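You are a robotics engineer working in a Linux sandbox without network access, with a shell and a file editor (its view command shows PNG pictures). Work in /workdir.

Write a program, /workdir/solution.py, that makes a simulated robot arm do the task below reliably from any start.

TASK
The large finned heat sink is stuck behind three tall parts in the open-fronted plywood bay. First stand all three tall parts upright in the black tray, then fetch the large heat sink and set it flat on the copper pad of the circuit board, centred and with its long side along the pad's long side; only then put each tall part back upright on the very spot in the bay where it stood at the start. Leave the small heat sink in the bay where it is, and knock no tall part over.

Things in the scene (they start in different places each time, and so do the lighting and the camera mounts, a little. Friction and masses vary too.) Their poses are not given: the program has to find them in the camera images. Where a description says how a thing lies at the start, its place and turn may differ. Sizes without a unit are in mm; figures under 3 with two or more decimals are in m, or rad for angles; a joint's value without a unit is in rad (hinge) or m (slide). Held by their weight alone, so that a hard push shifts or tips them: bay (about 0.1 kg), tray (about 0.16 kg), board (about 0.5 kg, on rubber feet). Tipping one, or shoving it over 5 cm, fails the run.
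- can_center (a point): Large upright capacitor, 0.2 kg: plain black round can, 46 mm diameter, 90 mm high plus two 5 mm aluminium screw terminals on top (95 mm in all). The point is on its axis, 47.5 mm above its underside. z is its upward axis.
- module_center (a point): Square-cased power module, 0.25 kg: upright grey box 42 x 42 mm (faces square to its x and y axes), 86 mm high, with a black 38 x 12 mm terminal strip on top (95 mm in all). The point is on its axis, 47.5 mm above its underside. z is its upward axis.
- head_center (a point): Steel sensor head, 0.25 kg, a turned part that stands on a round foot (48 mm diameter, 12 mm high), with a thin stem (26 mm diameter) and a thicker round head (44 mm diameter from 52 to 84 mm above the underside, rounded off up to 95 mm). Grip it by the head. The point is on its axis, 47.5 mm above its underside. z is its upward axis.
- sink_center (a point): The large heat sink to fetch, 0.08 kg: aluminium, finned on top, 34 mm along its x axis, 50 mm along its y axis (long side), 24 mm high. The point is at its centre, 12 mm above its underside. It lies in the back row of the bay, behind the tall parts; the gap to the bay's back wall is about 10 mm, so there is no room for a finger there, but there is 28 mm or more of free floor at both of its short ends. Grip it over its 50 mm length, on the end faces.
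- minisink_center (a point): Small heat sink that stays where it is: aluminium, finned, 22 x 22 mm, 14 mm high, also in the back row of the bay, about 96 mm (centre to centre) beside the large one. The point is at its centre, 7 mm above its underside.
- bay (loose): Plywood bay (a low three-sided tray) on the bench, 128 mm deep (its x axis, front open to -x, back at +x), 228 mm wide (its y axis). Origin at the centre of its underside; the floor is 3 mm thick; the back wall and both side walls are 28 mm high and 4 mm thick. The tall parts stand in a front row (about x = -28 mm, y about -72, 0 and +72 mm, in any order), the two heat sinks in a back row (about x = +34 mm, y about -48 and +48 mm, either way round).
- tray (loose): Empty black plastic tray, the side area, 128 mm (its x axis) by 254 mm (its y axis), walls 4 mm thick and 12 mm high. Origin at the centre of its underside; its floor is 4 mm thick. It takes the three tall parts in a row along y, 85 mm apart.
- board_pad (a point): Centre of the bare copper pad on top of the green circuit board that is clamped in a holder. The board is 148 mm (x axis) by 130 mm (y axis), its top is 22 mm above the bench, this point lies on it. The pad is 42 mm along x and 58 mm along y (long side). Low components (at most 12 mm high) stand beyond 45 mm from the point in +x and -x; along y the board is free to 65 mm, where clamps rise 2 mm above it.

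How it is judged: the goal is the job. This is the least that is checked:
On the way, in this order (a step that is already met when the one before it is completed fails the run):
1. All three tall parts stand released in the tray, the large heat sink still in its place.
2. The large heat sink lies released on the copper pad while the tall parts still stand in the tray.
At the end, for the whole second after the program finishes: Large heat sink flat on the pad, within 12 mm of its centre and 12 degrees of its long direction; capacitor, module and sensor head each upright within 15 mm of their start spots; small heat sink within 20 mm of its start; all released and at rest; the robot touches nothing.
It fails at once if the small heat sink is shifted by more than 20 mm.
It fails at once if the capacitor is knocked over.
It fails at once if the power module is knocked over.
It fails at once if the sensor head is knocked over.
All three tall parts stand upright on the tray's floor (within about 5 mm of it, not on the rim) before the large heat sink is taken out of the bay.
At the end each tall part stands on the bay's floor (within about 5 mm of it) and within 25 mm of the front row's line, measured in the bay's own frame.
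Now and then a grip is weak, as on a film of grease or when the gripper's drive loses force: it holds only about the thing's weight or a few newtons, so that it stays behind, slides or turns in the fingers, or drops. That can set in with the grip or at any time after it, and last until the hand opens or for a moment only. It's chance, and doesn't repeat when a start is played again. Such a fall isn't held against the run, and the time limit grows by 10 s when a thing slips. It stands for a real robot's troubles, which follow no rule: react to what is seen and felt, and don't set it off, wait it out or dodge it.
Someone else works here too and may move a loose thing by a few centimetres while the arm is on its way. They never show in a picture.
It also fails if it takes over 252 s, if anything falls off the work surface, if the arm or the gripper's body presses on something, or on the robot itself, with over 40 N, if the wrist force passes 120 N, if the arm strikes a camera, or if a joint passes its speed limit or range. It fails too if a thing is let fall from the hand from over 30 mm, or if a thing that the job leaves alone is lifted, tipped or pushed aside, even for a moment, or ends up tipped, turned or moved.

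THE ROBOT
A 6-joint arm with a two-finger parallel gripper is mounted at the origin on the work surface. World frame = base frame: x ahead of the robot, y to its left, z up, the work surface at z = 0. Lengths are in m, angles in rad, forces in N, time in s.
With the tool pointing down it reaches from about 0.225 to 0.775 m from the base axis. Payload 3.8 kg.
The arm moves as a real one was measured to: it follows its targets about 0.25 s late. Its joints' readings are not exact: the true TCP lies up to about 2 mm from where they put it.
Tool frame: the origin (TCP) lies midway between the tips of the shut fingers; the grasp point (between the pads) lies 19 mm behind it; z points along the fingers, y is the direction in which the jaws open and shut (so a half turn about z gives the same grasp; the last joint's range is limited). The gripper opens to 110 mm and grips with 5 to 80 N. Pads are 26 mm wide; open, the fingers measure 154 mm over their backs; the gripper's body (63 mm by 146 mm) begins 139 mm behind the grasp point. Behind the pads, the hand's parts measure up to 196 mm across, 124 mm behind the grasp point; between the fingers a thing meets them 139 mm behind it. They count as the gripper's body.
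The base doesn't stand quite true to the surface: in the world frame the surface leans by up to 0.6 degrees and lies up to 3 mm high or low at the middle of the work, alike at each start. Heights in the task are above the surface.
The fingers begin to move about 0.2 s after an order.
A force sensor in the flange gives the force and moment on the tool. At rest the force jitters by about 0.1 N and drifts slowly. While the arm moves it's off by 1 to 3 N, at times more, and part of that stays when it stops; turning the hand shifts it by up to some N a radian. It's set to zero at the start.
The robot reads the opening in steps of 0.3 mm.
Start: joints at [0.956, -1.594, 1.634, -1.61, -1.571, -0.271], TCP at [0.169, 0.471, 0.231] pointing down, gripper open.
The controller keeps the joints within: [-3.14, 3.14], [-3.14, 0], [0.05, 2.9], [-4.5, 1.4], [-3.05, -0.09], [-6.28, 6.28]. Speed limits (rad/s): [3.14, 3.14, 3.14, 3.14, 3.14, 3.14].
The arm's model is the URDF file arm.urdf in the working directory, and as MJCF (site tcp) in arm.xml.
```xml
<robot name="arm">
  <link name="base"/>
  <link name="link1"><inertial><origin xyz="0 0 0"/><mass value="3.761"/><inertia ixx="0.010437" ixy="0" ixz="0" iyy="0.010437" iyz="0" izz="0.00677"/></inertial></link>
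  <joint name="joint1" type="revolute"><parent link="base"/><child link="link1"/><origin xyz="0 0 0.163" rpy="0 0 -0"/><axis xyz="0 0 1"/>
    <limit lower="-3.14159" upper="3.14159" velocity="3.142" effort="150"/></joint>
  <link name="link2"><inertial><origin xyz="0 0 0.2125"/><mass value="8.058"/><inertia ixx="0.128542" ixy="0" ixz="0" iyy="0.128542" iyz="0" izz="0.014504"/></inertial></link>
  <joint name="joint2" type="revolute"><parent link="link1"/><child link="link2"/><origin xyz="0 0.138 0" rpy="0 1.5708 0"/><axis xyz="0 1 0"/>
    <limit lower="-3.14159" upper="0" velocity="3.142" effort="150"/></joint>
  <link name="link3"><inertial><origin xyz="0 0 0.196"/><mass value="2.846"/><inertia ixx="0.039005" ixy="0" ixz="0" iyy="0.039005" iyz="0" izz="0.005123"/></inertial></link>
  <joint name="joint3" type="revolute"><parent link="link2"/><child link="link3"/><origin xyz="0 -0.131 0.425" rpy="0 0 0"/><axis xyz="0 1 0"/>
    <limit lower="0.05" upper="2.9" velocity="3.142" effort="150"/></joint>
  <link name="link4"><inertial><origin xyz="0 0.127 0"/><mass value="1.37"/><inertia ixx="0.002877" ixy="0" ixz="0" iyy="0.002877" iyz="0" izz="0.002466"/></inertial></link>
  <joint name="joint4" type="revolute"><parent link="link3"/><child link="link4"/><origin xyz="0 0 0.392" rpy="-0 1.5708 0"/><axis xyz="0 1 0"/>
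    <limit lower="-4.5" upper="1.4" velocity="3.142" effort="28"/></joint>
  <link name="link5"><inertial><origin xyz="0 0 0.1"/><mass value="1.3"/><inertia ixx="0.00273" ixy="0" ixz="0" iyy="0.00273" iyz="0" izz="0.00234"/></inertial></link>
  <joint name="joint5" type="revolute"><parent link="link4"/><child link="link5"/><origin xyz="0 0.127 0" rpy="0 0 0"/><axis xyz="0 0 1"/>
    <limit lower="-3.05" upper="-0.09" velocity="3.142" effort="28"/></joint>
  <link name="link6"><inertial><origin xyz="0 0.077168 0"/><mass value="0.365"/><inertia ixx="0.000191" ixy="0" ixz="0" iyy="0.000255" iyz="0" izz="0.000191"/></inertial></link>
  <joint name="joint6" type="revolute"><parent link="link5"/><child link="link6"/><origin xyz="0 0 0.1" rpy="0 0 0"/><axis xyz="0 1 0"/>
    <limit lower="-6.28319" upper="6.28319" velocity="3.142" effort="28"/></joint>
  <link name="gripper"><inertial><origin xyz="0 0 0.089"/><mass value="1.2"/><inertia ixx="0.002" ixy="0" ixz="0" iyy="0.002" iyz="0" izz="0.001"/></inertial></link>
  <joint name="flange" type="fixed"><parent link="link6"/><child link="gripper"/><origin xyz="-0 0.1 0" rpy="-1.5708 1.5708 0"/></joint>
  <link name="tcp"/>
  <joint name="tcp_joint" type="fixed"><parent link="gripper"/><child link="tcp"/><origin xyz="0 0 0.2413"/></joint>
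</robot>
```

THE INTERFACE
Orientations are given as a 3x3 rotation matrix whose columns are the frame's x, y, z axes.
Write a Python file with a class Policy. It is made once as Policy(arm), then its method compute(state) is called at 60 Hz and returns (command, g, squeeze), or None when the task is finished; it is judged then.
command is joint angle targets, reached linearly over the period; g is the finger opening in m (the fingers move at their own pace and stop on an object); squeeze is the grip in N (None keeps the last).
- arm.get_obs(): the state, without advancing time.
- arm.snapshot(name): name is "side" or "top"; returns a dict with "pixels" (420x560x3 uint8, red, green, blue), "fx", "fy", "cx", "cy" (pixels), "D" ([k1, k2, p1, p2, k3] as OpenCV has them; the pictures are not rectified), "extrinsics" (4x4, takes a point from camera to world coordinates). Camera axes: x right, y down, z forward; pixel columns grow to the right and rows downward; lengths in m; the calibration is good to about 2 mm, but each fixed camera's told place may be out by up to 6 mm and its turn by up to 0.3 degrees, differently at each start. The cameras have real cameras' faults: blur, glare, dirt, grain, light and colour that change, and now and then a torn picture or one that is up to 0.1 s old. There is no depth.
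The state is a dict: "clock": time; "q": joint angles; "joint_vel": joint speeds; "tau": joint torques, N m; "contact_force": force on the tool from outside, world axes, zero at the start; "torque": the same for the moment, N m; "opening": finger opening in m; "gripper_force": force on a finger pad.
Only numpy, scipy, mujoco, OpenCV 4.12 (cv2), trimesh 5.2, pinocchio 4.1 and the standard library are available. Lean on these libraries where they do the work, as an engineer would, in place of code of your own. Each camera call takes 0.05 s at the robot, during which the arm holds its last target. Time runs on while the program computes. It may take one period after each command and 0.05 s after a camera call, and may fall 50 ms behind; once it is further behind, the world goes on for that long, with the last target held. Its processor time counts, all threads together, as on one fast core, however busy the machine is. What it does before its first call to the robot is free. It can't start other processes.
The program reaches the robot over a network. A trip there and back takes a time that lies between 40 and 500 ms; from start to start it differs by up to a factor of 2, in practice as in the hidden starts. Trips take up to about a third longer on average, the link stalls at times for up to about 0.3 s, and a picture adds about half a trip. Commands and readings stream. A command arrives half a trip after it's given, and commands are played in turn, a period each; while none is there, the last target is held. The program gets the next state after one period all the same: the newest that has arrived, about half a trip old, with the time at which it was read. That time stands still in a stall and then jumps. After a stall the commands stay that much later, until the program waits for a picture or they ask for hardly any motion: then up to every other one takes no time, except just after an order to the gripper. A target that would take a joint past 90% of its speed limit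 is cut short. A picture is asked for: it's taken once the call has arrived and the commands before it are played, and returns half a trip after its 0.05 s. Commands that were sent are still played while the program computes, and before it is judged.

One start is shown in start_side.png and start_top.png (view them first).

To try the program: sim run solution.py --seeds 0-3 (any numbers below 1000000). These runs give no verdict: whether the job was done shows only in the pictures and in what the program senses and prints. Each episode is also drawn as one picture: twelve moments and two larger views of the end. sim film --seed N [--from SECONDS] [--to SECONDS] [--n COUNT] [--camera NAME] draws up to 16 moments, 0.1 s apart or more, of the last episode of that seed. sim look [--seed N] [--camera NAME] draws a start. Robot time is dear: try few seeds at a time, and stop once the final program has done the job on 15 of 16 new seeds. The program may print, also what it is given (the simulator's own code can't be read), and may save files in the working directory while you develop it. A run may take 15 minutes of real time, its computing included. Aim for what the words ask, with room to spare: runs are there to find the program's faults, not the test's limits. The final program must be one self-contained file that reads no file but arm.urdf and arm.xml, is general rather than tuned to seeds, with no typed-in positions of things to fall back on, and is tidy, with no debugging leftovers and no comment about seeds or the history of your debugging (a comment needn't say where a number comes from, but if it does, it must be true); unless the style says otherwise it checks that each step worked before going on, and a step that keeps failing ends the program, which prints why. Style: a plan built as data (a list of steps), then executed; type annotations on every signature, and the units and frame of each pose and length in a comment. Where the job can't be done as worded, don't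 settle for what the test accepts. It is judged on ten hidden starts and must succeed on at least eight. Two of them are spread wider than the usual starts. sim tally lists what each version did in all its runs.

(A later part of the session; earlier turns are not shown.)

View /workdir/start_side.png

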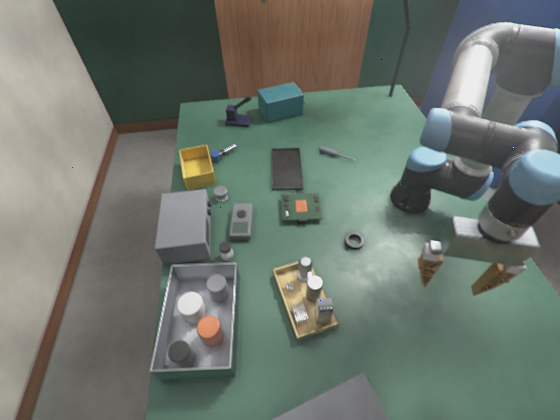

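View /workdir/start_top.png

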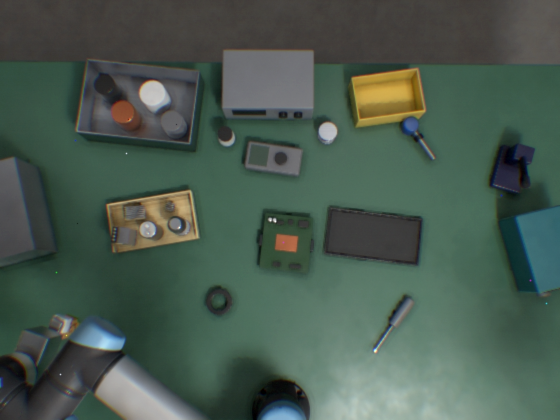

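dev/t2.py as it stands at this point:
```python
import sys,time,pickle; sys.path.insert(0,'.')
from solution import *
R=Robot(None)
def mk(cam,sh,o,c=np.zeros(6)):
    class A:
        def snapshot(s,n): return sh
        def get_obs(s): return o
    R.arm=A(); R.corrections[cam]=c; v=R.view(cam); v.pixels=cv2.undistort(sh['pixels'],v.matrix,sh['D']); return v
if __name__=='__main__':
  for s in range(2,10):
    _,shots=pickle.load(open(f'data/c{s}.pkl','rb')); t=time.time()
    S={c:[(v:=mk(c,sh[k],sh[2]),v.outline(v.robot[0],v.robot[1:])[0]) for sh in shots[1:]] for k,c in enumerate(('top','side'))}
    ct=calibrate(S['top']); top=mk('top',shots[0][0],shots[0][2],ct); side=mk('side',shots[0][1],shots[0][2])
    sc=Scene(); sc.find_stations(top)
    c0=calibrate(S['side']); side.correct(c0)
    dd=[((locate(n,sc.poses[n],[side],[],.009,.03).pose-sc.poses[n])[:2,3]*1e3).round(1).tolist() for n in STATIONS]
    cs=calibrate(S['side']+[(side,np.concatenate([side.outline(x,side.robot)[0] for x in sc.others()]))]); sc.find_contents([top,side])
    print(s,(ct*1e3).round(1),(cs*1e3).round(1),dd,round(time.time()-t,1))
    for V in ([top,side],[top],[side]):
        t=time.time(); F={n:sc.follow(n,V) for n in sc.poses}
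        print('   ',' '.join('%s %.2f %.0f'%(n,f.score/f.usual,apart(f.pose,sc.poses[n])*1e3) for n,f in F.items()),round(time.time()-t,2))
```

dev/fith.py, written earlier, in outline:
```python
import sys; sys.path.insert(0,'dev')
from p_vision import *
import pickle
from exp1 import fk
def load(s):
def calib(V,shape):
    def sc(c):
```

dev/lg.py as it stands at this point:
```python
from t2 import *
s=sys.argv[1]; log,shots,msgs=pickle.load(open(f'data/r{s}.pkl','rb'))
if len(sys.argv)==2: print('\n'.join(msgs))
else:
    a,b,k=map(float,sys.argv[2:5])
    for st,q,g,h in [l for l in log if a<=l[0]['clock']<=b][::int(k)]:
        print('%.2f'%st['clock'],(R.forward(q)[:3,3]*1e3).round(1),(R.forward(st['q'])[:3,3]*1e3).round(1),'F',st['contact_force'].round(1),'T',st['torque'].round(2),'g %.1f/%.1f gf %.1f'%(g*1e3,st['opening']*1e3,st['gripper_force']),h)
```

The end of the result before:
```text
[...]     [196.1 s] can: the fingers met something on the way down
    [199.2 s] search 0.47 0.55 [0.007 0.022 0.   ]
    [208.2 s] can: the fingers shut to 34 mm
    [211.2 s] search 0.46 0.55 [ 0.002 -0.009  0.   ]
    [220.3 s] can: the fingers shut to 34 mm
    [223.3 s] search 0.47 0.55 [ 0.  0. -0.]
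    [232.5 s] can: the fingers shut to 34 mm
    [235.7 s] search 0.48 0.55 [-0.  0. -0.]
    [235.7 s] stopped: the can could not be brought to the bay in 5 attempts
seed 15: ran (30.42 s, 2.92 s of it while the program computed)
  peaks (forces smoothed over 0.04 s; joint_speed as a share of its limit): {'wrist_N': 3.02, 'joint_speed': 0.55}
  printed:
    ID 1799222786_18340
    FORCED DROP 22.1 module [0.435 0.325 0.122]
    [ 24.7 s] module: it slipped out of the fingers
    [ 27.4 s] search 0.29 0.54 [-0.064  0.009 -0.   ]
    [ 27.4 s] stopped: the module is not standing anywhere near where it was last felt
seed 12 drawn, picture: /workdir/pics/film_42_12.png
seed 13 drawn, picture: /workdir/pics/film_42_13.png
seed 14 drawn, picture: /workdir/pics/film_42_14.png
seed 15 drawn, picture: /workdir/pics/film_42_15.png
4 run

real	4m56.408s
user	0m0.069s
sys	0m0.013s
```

```bash
cd /workdir; cat > dev/dv.py <<'E'
from t2 import *
from fith import draw
A=[]
for a in sys.argv[1:]:
    s,t,n=a.split(':'); log,shots,msgs=pickle.load(open(f'data/r{s}.pkl','rb'))
    xs=[x for x in shots if x[2]['clock']<=float(t)+.1][-2:]
    col=[]
    for x in xs:
        v=mk(x[0],x[1],x[2],x[4][x[0]]); P=x[3][n]
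        col.append(draw(v,v.outline((SHAPES[n],P),[])[0],P[:3,3],110,4))
    A.append(np.vstack(col))
cv2.imwrite('dev/a.png',np.hstack(A))
E
python dev/dv.py 12:24.1:head 13:32.8:head 14:189.7:can 15:27.4:module 14:123.1:head; python dev/lg.py 13 26.3 28.6 6;  sim film --seed 15 --from 22.3 --to 24 --n 12
```

View /workdir/dev/a.png

```text
26.30 [ 334.3 -479.   122. ] [ 334.6 -476.5  121.8] F [ 0.3 -1.  -1.8] T [-0.05  0.   -0.01] g 32.0/41.4 gf 22.0 head
26.41 [ 334.4 -479.   122. ] [ 334.4 -477.8  121.7] F [ 0.  -0.1 -1.9] T [-0.03  0.01 -0.01] g 32.0/41.4 gf 22.0 head
26.51 [ 335.7 -479.2  122. ] [ 334.2 -478.4  121.8] F [ 0.5 -0.3 -1.8] T [-0.02 -0.   -0.01] g 32.0/41.4 gf 22.0 head
26.57 [ 339.6 -479.8  122. ] [ 334.3 -478.6  121.8] F [ 0.3 -0.1 -2.1] T [-0.01 -0.01 -0.01] g 32.0/41.4 gf 22.0 head
26.71 [ 346.9 -480.9  122. ] [ 334.2 -478.7  121.8] F [ 0.5 -0.4 -2. ] T [-0.    0.   -0.01] g 32.0/41.4 gf 22.0 head
26.78 [ 357.3 -482.5  122. ] [ 334.2 -478.8  121.8] F [ 0.  -0.3 -2. ] T [-0.01 -0.   -0.  ] g 32.0/41.4 gf 22.0 head
26.89 [ 369.6 -484.4  122. ] [ 334.5 -478.8  121.7] F [-0.  -0.3 -2. ] T [-0.01  0.03 -0.01] g 32.0/41.4 gf 22.0 head
26.89 [ 382.4 -486.3  122. ] [ 334.5 -478.8  121.7] F [-0.  -0.3 -2. ] T [-0.01  0.03 -0.01] g 32.0/41.4 gf 22.0 head
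27.11 [ 395.3 -488.3  122. ] [ 339.2 -479.7  122. ] F [-0.2 -0.3  0.9] T [-0.    0.07 -0.02] g 32.0/44.9 gf 0.0 head
27.18 [ 408.1 -490.2  122. ] [ 343.1 -480.4  122.1] F [ 0.1 -0.   0.7] T [-0.02 -0.04 -0.02] g 32.0/44.9 gf 0.0 head
27.30 [ 420.4 -492.1  122. ] [ 348.5 -481.2  122. ] F [ 0.1 -0.8 -0.5] T [-0.    0.08 -0.01] g 32.0/44.9 gf 0.0 head
27.40 [ 430.7 -493.7  122. ] [ 355.1 -482.2  122. ] F [-0.7  0.4  0.8] T [-0.    0.08 -0.01] g 32.0/44.9 gf 0.0 head
27.50 [ 437.9 -494.8  122. ] [ 364.4 -483.8  122.1] F [ 0.3 -0.7  0.6] T [ 0.    0.05 -0.  ] g 32.0/39.2 gf 0.0 head
27.56 [ 438.7 -494.9  122. ] [ 370.8 -484.8  122.1] F [-0.3 -1.1  0.5] T [-0.01  0.03 -0.  ] g 40.1/34.0 gf 0.0 None
27.71 [ 438.7 -494.9  122. ] [ 388.6 -487.6  122.2] F [ 0.7 -0.9 -1. ] T [ 0.    0.02 -0.  ] g 49.9/32.1 gf 0.0 None
27.81 [ 438.7 -494.9  122. ] [ 401.  -489.5  122.2] F [ 0.5 -0.6  0.3] T [-0.01 -0.01 -0.01] g 59.7/32.1 gf 0.0 None
27.88 [ 438.7 -494.9  122. ] [ 410.  -490.9  122.2] F [ 0.6 -0.4  0.9] T [-0.03 -0.02 -0.  ] g 69.5/32.1 gf 0.0 None
28.01 [ 438.7 -494.9  122. ] [ 423.4 -492.9  122.1] F [ 0.2 -0.5  0.9] T [-0.03 -0.08 -0.01] g 76.0/32.1 gf 0.0 None
28.10 [ 438.7 -494.9  122. ] [ 430.5 -493.8  122.1] F [ 0.7 -0.6 -1.2] T [-0.02 -0.1   0.  ] g 76.0/32.1 gf 0.0 None
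28.21 [ 438.7 -494.9  122. ] [ 435.  -494.4  122. ] F [-0.1 -1.1 -0.3] T [-0.03 -0.05  0.  ] g 76.0/35.6 gf 0.0 None
28.29 [ 438.7 -494.9  122. ] [ 436.8 -494.6  122. ] F [ 0.1 -0.9  0.2] T [-0.02 -0.02 -0.01] g 76.0/43.0 gf 0.0 None
28.40 [ 438.7 -494.9  122. ] [ 437.9 -494.8  122. ] F [-0.2 -0.7  0.1] T [-0.02 -0.02 -0.  ] g 76.0/53.6 gf 0.0 None
28.50 [ 438.7 -494.9  122. ] [ 438.4 -494.8  122. ] F [-0.1 -0.6 -0.1] T [-0.02 -0.    0.01] g 76.0/63.2 gf 0.0 None
28.60 [ 438.7 -494.9  122. ] [ 438.6 -494.9  122. ] F [-0.1 -0.8  0.2] T [-0.02  0.    0.01] g 76.0/72.9 gf 0.0 None
picture: /workdir/pics/part_0_15.png
```

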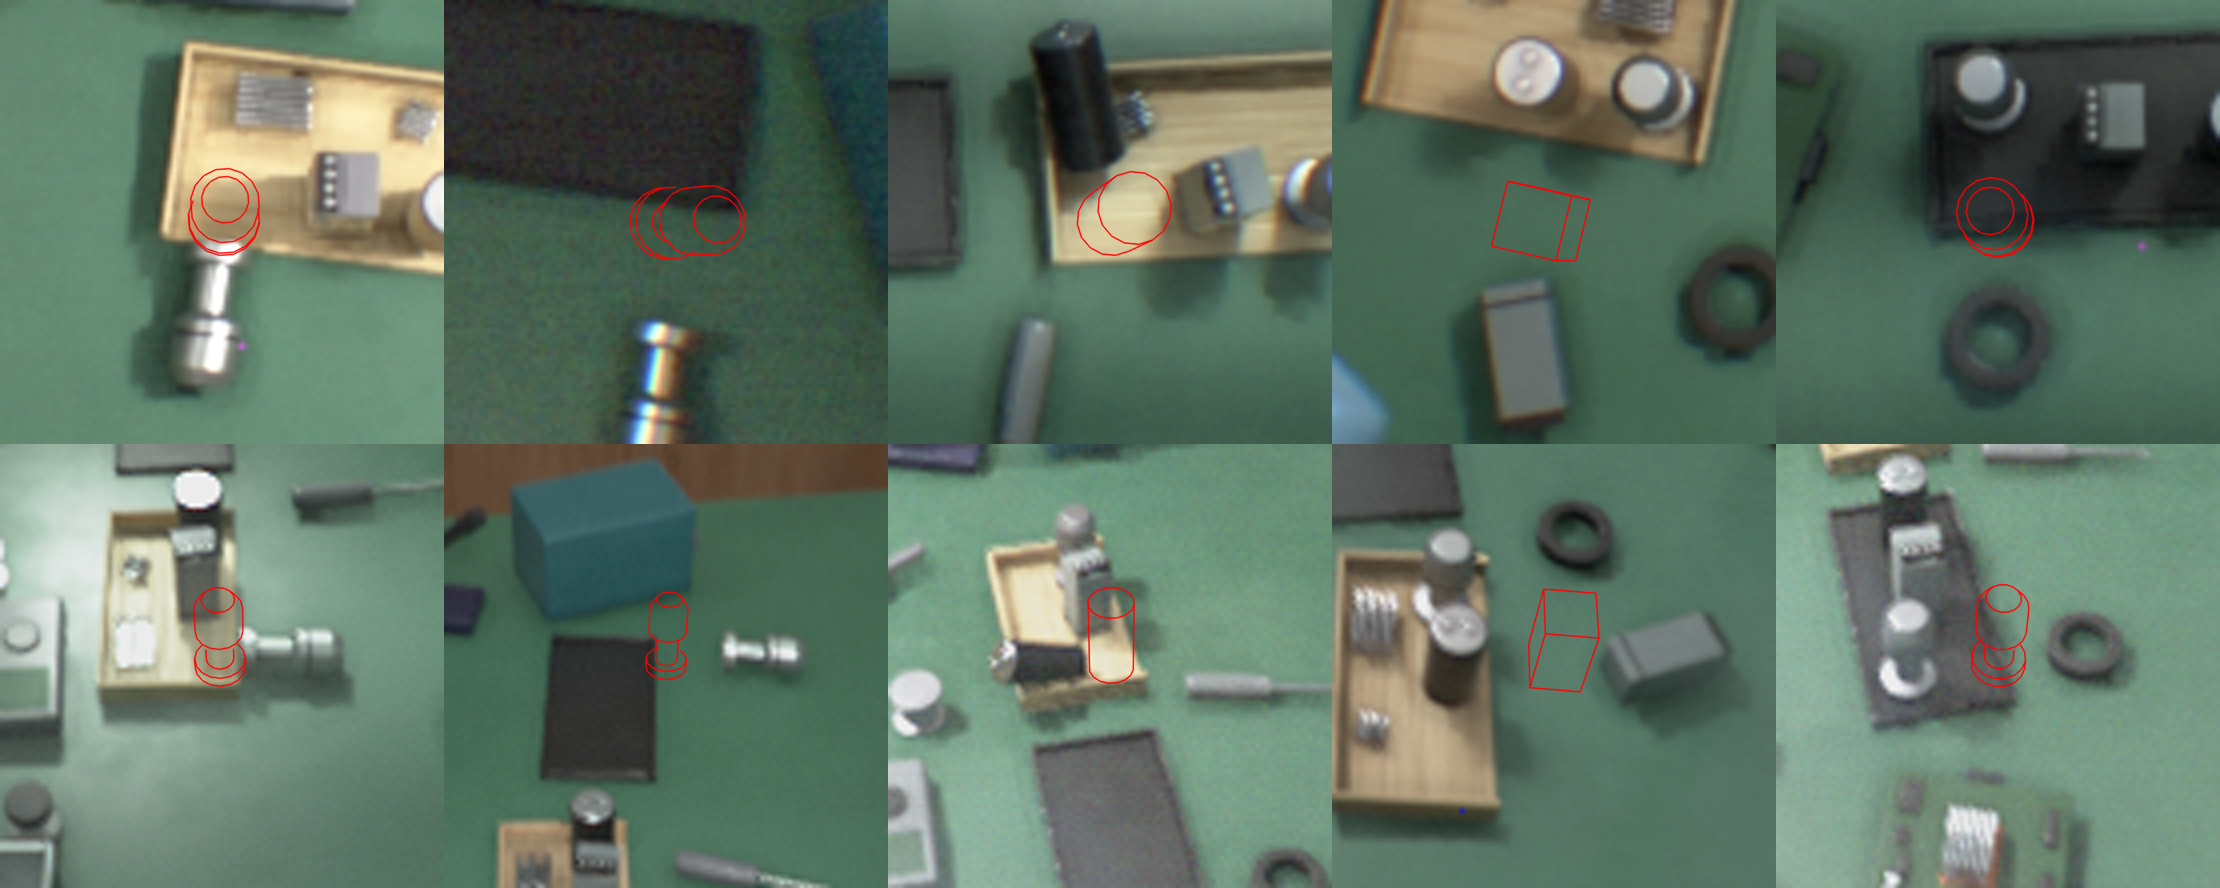

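```bash
cd /workdir; sim film --seed 13 --from 26.8 --to 28.3 --n 16; sim film --seed 12 --from 19.6 --to 21.1 --n 16; ls -t pics | head -3; python dev/lg.py 14 22.9 25 6
```

View /workdir/pics/part_0_15.png

```text
picture: /workdir/pics/part_1_13.png
picture: /workdir/pics/part_2_12.png
part_2_12.png
part_1_13.png
part_0_15.png
22.90 [504.  -62.9  87.5] [504.  -62.9 114.5] F [ 0.2  0.4 -1.8] T [-0.01 -0.02  0.01] g 34.0/43.7 gf 22.0 can
22.99 [504.  -62.9  81.5] [504.  -62.8 110.7] F [ 0.8  0.7 -2.1] T [-0.02 -0.01  0.  ] g 34.0/43.7 gf 22.0 can
23.10 [504.  -62.9  75.5] [504.  -62.9 105.3] F [ 0.3  1.2 -1.6] T [-0.01 -0.   -0.  ] g 34.0/43.7 gf 22.0 can
23.19 [504.  -62.9  69.5] [504.  -62.8 100.2] F [ 0.   0.6 -2.1] T [-0.   -0.01 -0.  ] g 34.0/43.7 gf 22.0 can
23.30 [504.  -62.9  63.6] [504.  -62.8  94. ] F [-0.1 -0.1 -1.9] T [-0.01 -0.01 -0.  ] g 34.0/43.7 gf 22.0 can
23.39 [504.  -62.9  58.2] [504.  -62.8  88.6] F [ 0.3 -0.8 -1.2] T [-0.01 -0.01 -0.  ] g 34.0/43.7 gf 22.0 can
23.47 [504.  -62.9  53.9] [504.  -62.9  84.1] F [-0.4  0.1 -1.9] T [-0.01 -0.   -0.  ] g 34.0/45.6 gf 1.0 can
23.60 [504.  -62.9  50.9] [504.1 -62.9  76.3] F [ 1.6 -0.1 -0.5] T [ 0.   -0.03  0.  ] g 34.0/46.9 gf 0.0 can
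23.69 [504.  -62.9  49.3] [504.1 -62.9  70.9] F [ 0.5  0.1 -0.1] T [-0.01 -0.    0.  ] g 34.0/46.9 gf 0.0 can
23.80 [504.  -62.9  48.7] [504.1 -62.9  64.6] F [-0.2  0.   0.5] T [-0.01 -0.01  0.  ] g 34.0/46.9 gf 0.0 can
23.90 [504.  -62.9  55.3] [504.9 -63.3  61. ] F [-9.4  3.7 42.9] T [ 1.09  3.54 -0.02] g 34.0/43.7 gf 22.0 can
24.00 [504.  -62.9  62.4] [505.4 -63.6  57.9] F [-11.6   2.1  42.3] T [ 0.62  4.03 -0.02] g 35.6/43.7 gf 22.0 None
24.08 [504.  -62.9  62.4] [505.3 -63.8  55.4] F [-11.1   1.8  43.4] T [ 0.39  4.11 -0.02] g 45.4/43.7 gf 22.0 None
24.21 [504.  -62.9  62.4] [505.3 -63.9  53.1] F [-11.3   1.2  40.9] T [ 0.17  3.94 -0.01] g 55.2/43.7 gf 22.0 None
24.31 [504.  -62.9  62.4] [504.8 -63.5  54.2] F [ 0.8 -0.3 -1.2] T [-0.09 -0.2  -0.  ] g 65.0/43.7 gf 22.0 None
24.40 [504.  -62.9  62.4] [504.  -62.8  56.7] F [ 0.1  0.2 -1.5] T [-0.01  0.02 -0.  ] g 74.7/43.7 gf 22.0 None
24.48 [504.  -62.9  62.4] [504.  -62.9  59.1] F [ 0.3  0.5 -2.2] T [ 0.    0.   -0.01] g 78.0/43.7 gf 22.0 None
24.60 [504.  -62.9  62.4] [504.  -62.8  60.9] F [ 0.2 -0.  -1.8] T [ 0.01  0.02 -0.01] g 78.0/45.9 gf 0.9 None
24.70 [504.  -62.9  62.4] [504.  -62.8  61.7] F [ 0.5 -0.3 -0.4] T [-0.01 -0.01 -0.01] g 78.0/53.9 gf 0.0 None
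24.80 [504.  -62.9  62.4] [504.1 -62.9  62.1] F [ 0.5  0.1 -0.3] T [-0.01  0.01 -0.  ] g 78.0/63.6 gf 0.0 None
24.89 [504.  -62.9  62.4] [504.  -62.8  62.2] F [ 0.3  0.  -0.2] T [-0.01  0.01 -0.  ] g 78.0/72.5 gf 0.0 None
24.99 [504.  -62.9  63. ] [504.  -62.9  62.3] F [ 0.4  0.1 -0.2] T [-0.01 -0.    0.  ] g 78.0/77.4 gf 0.0 None
```

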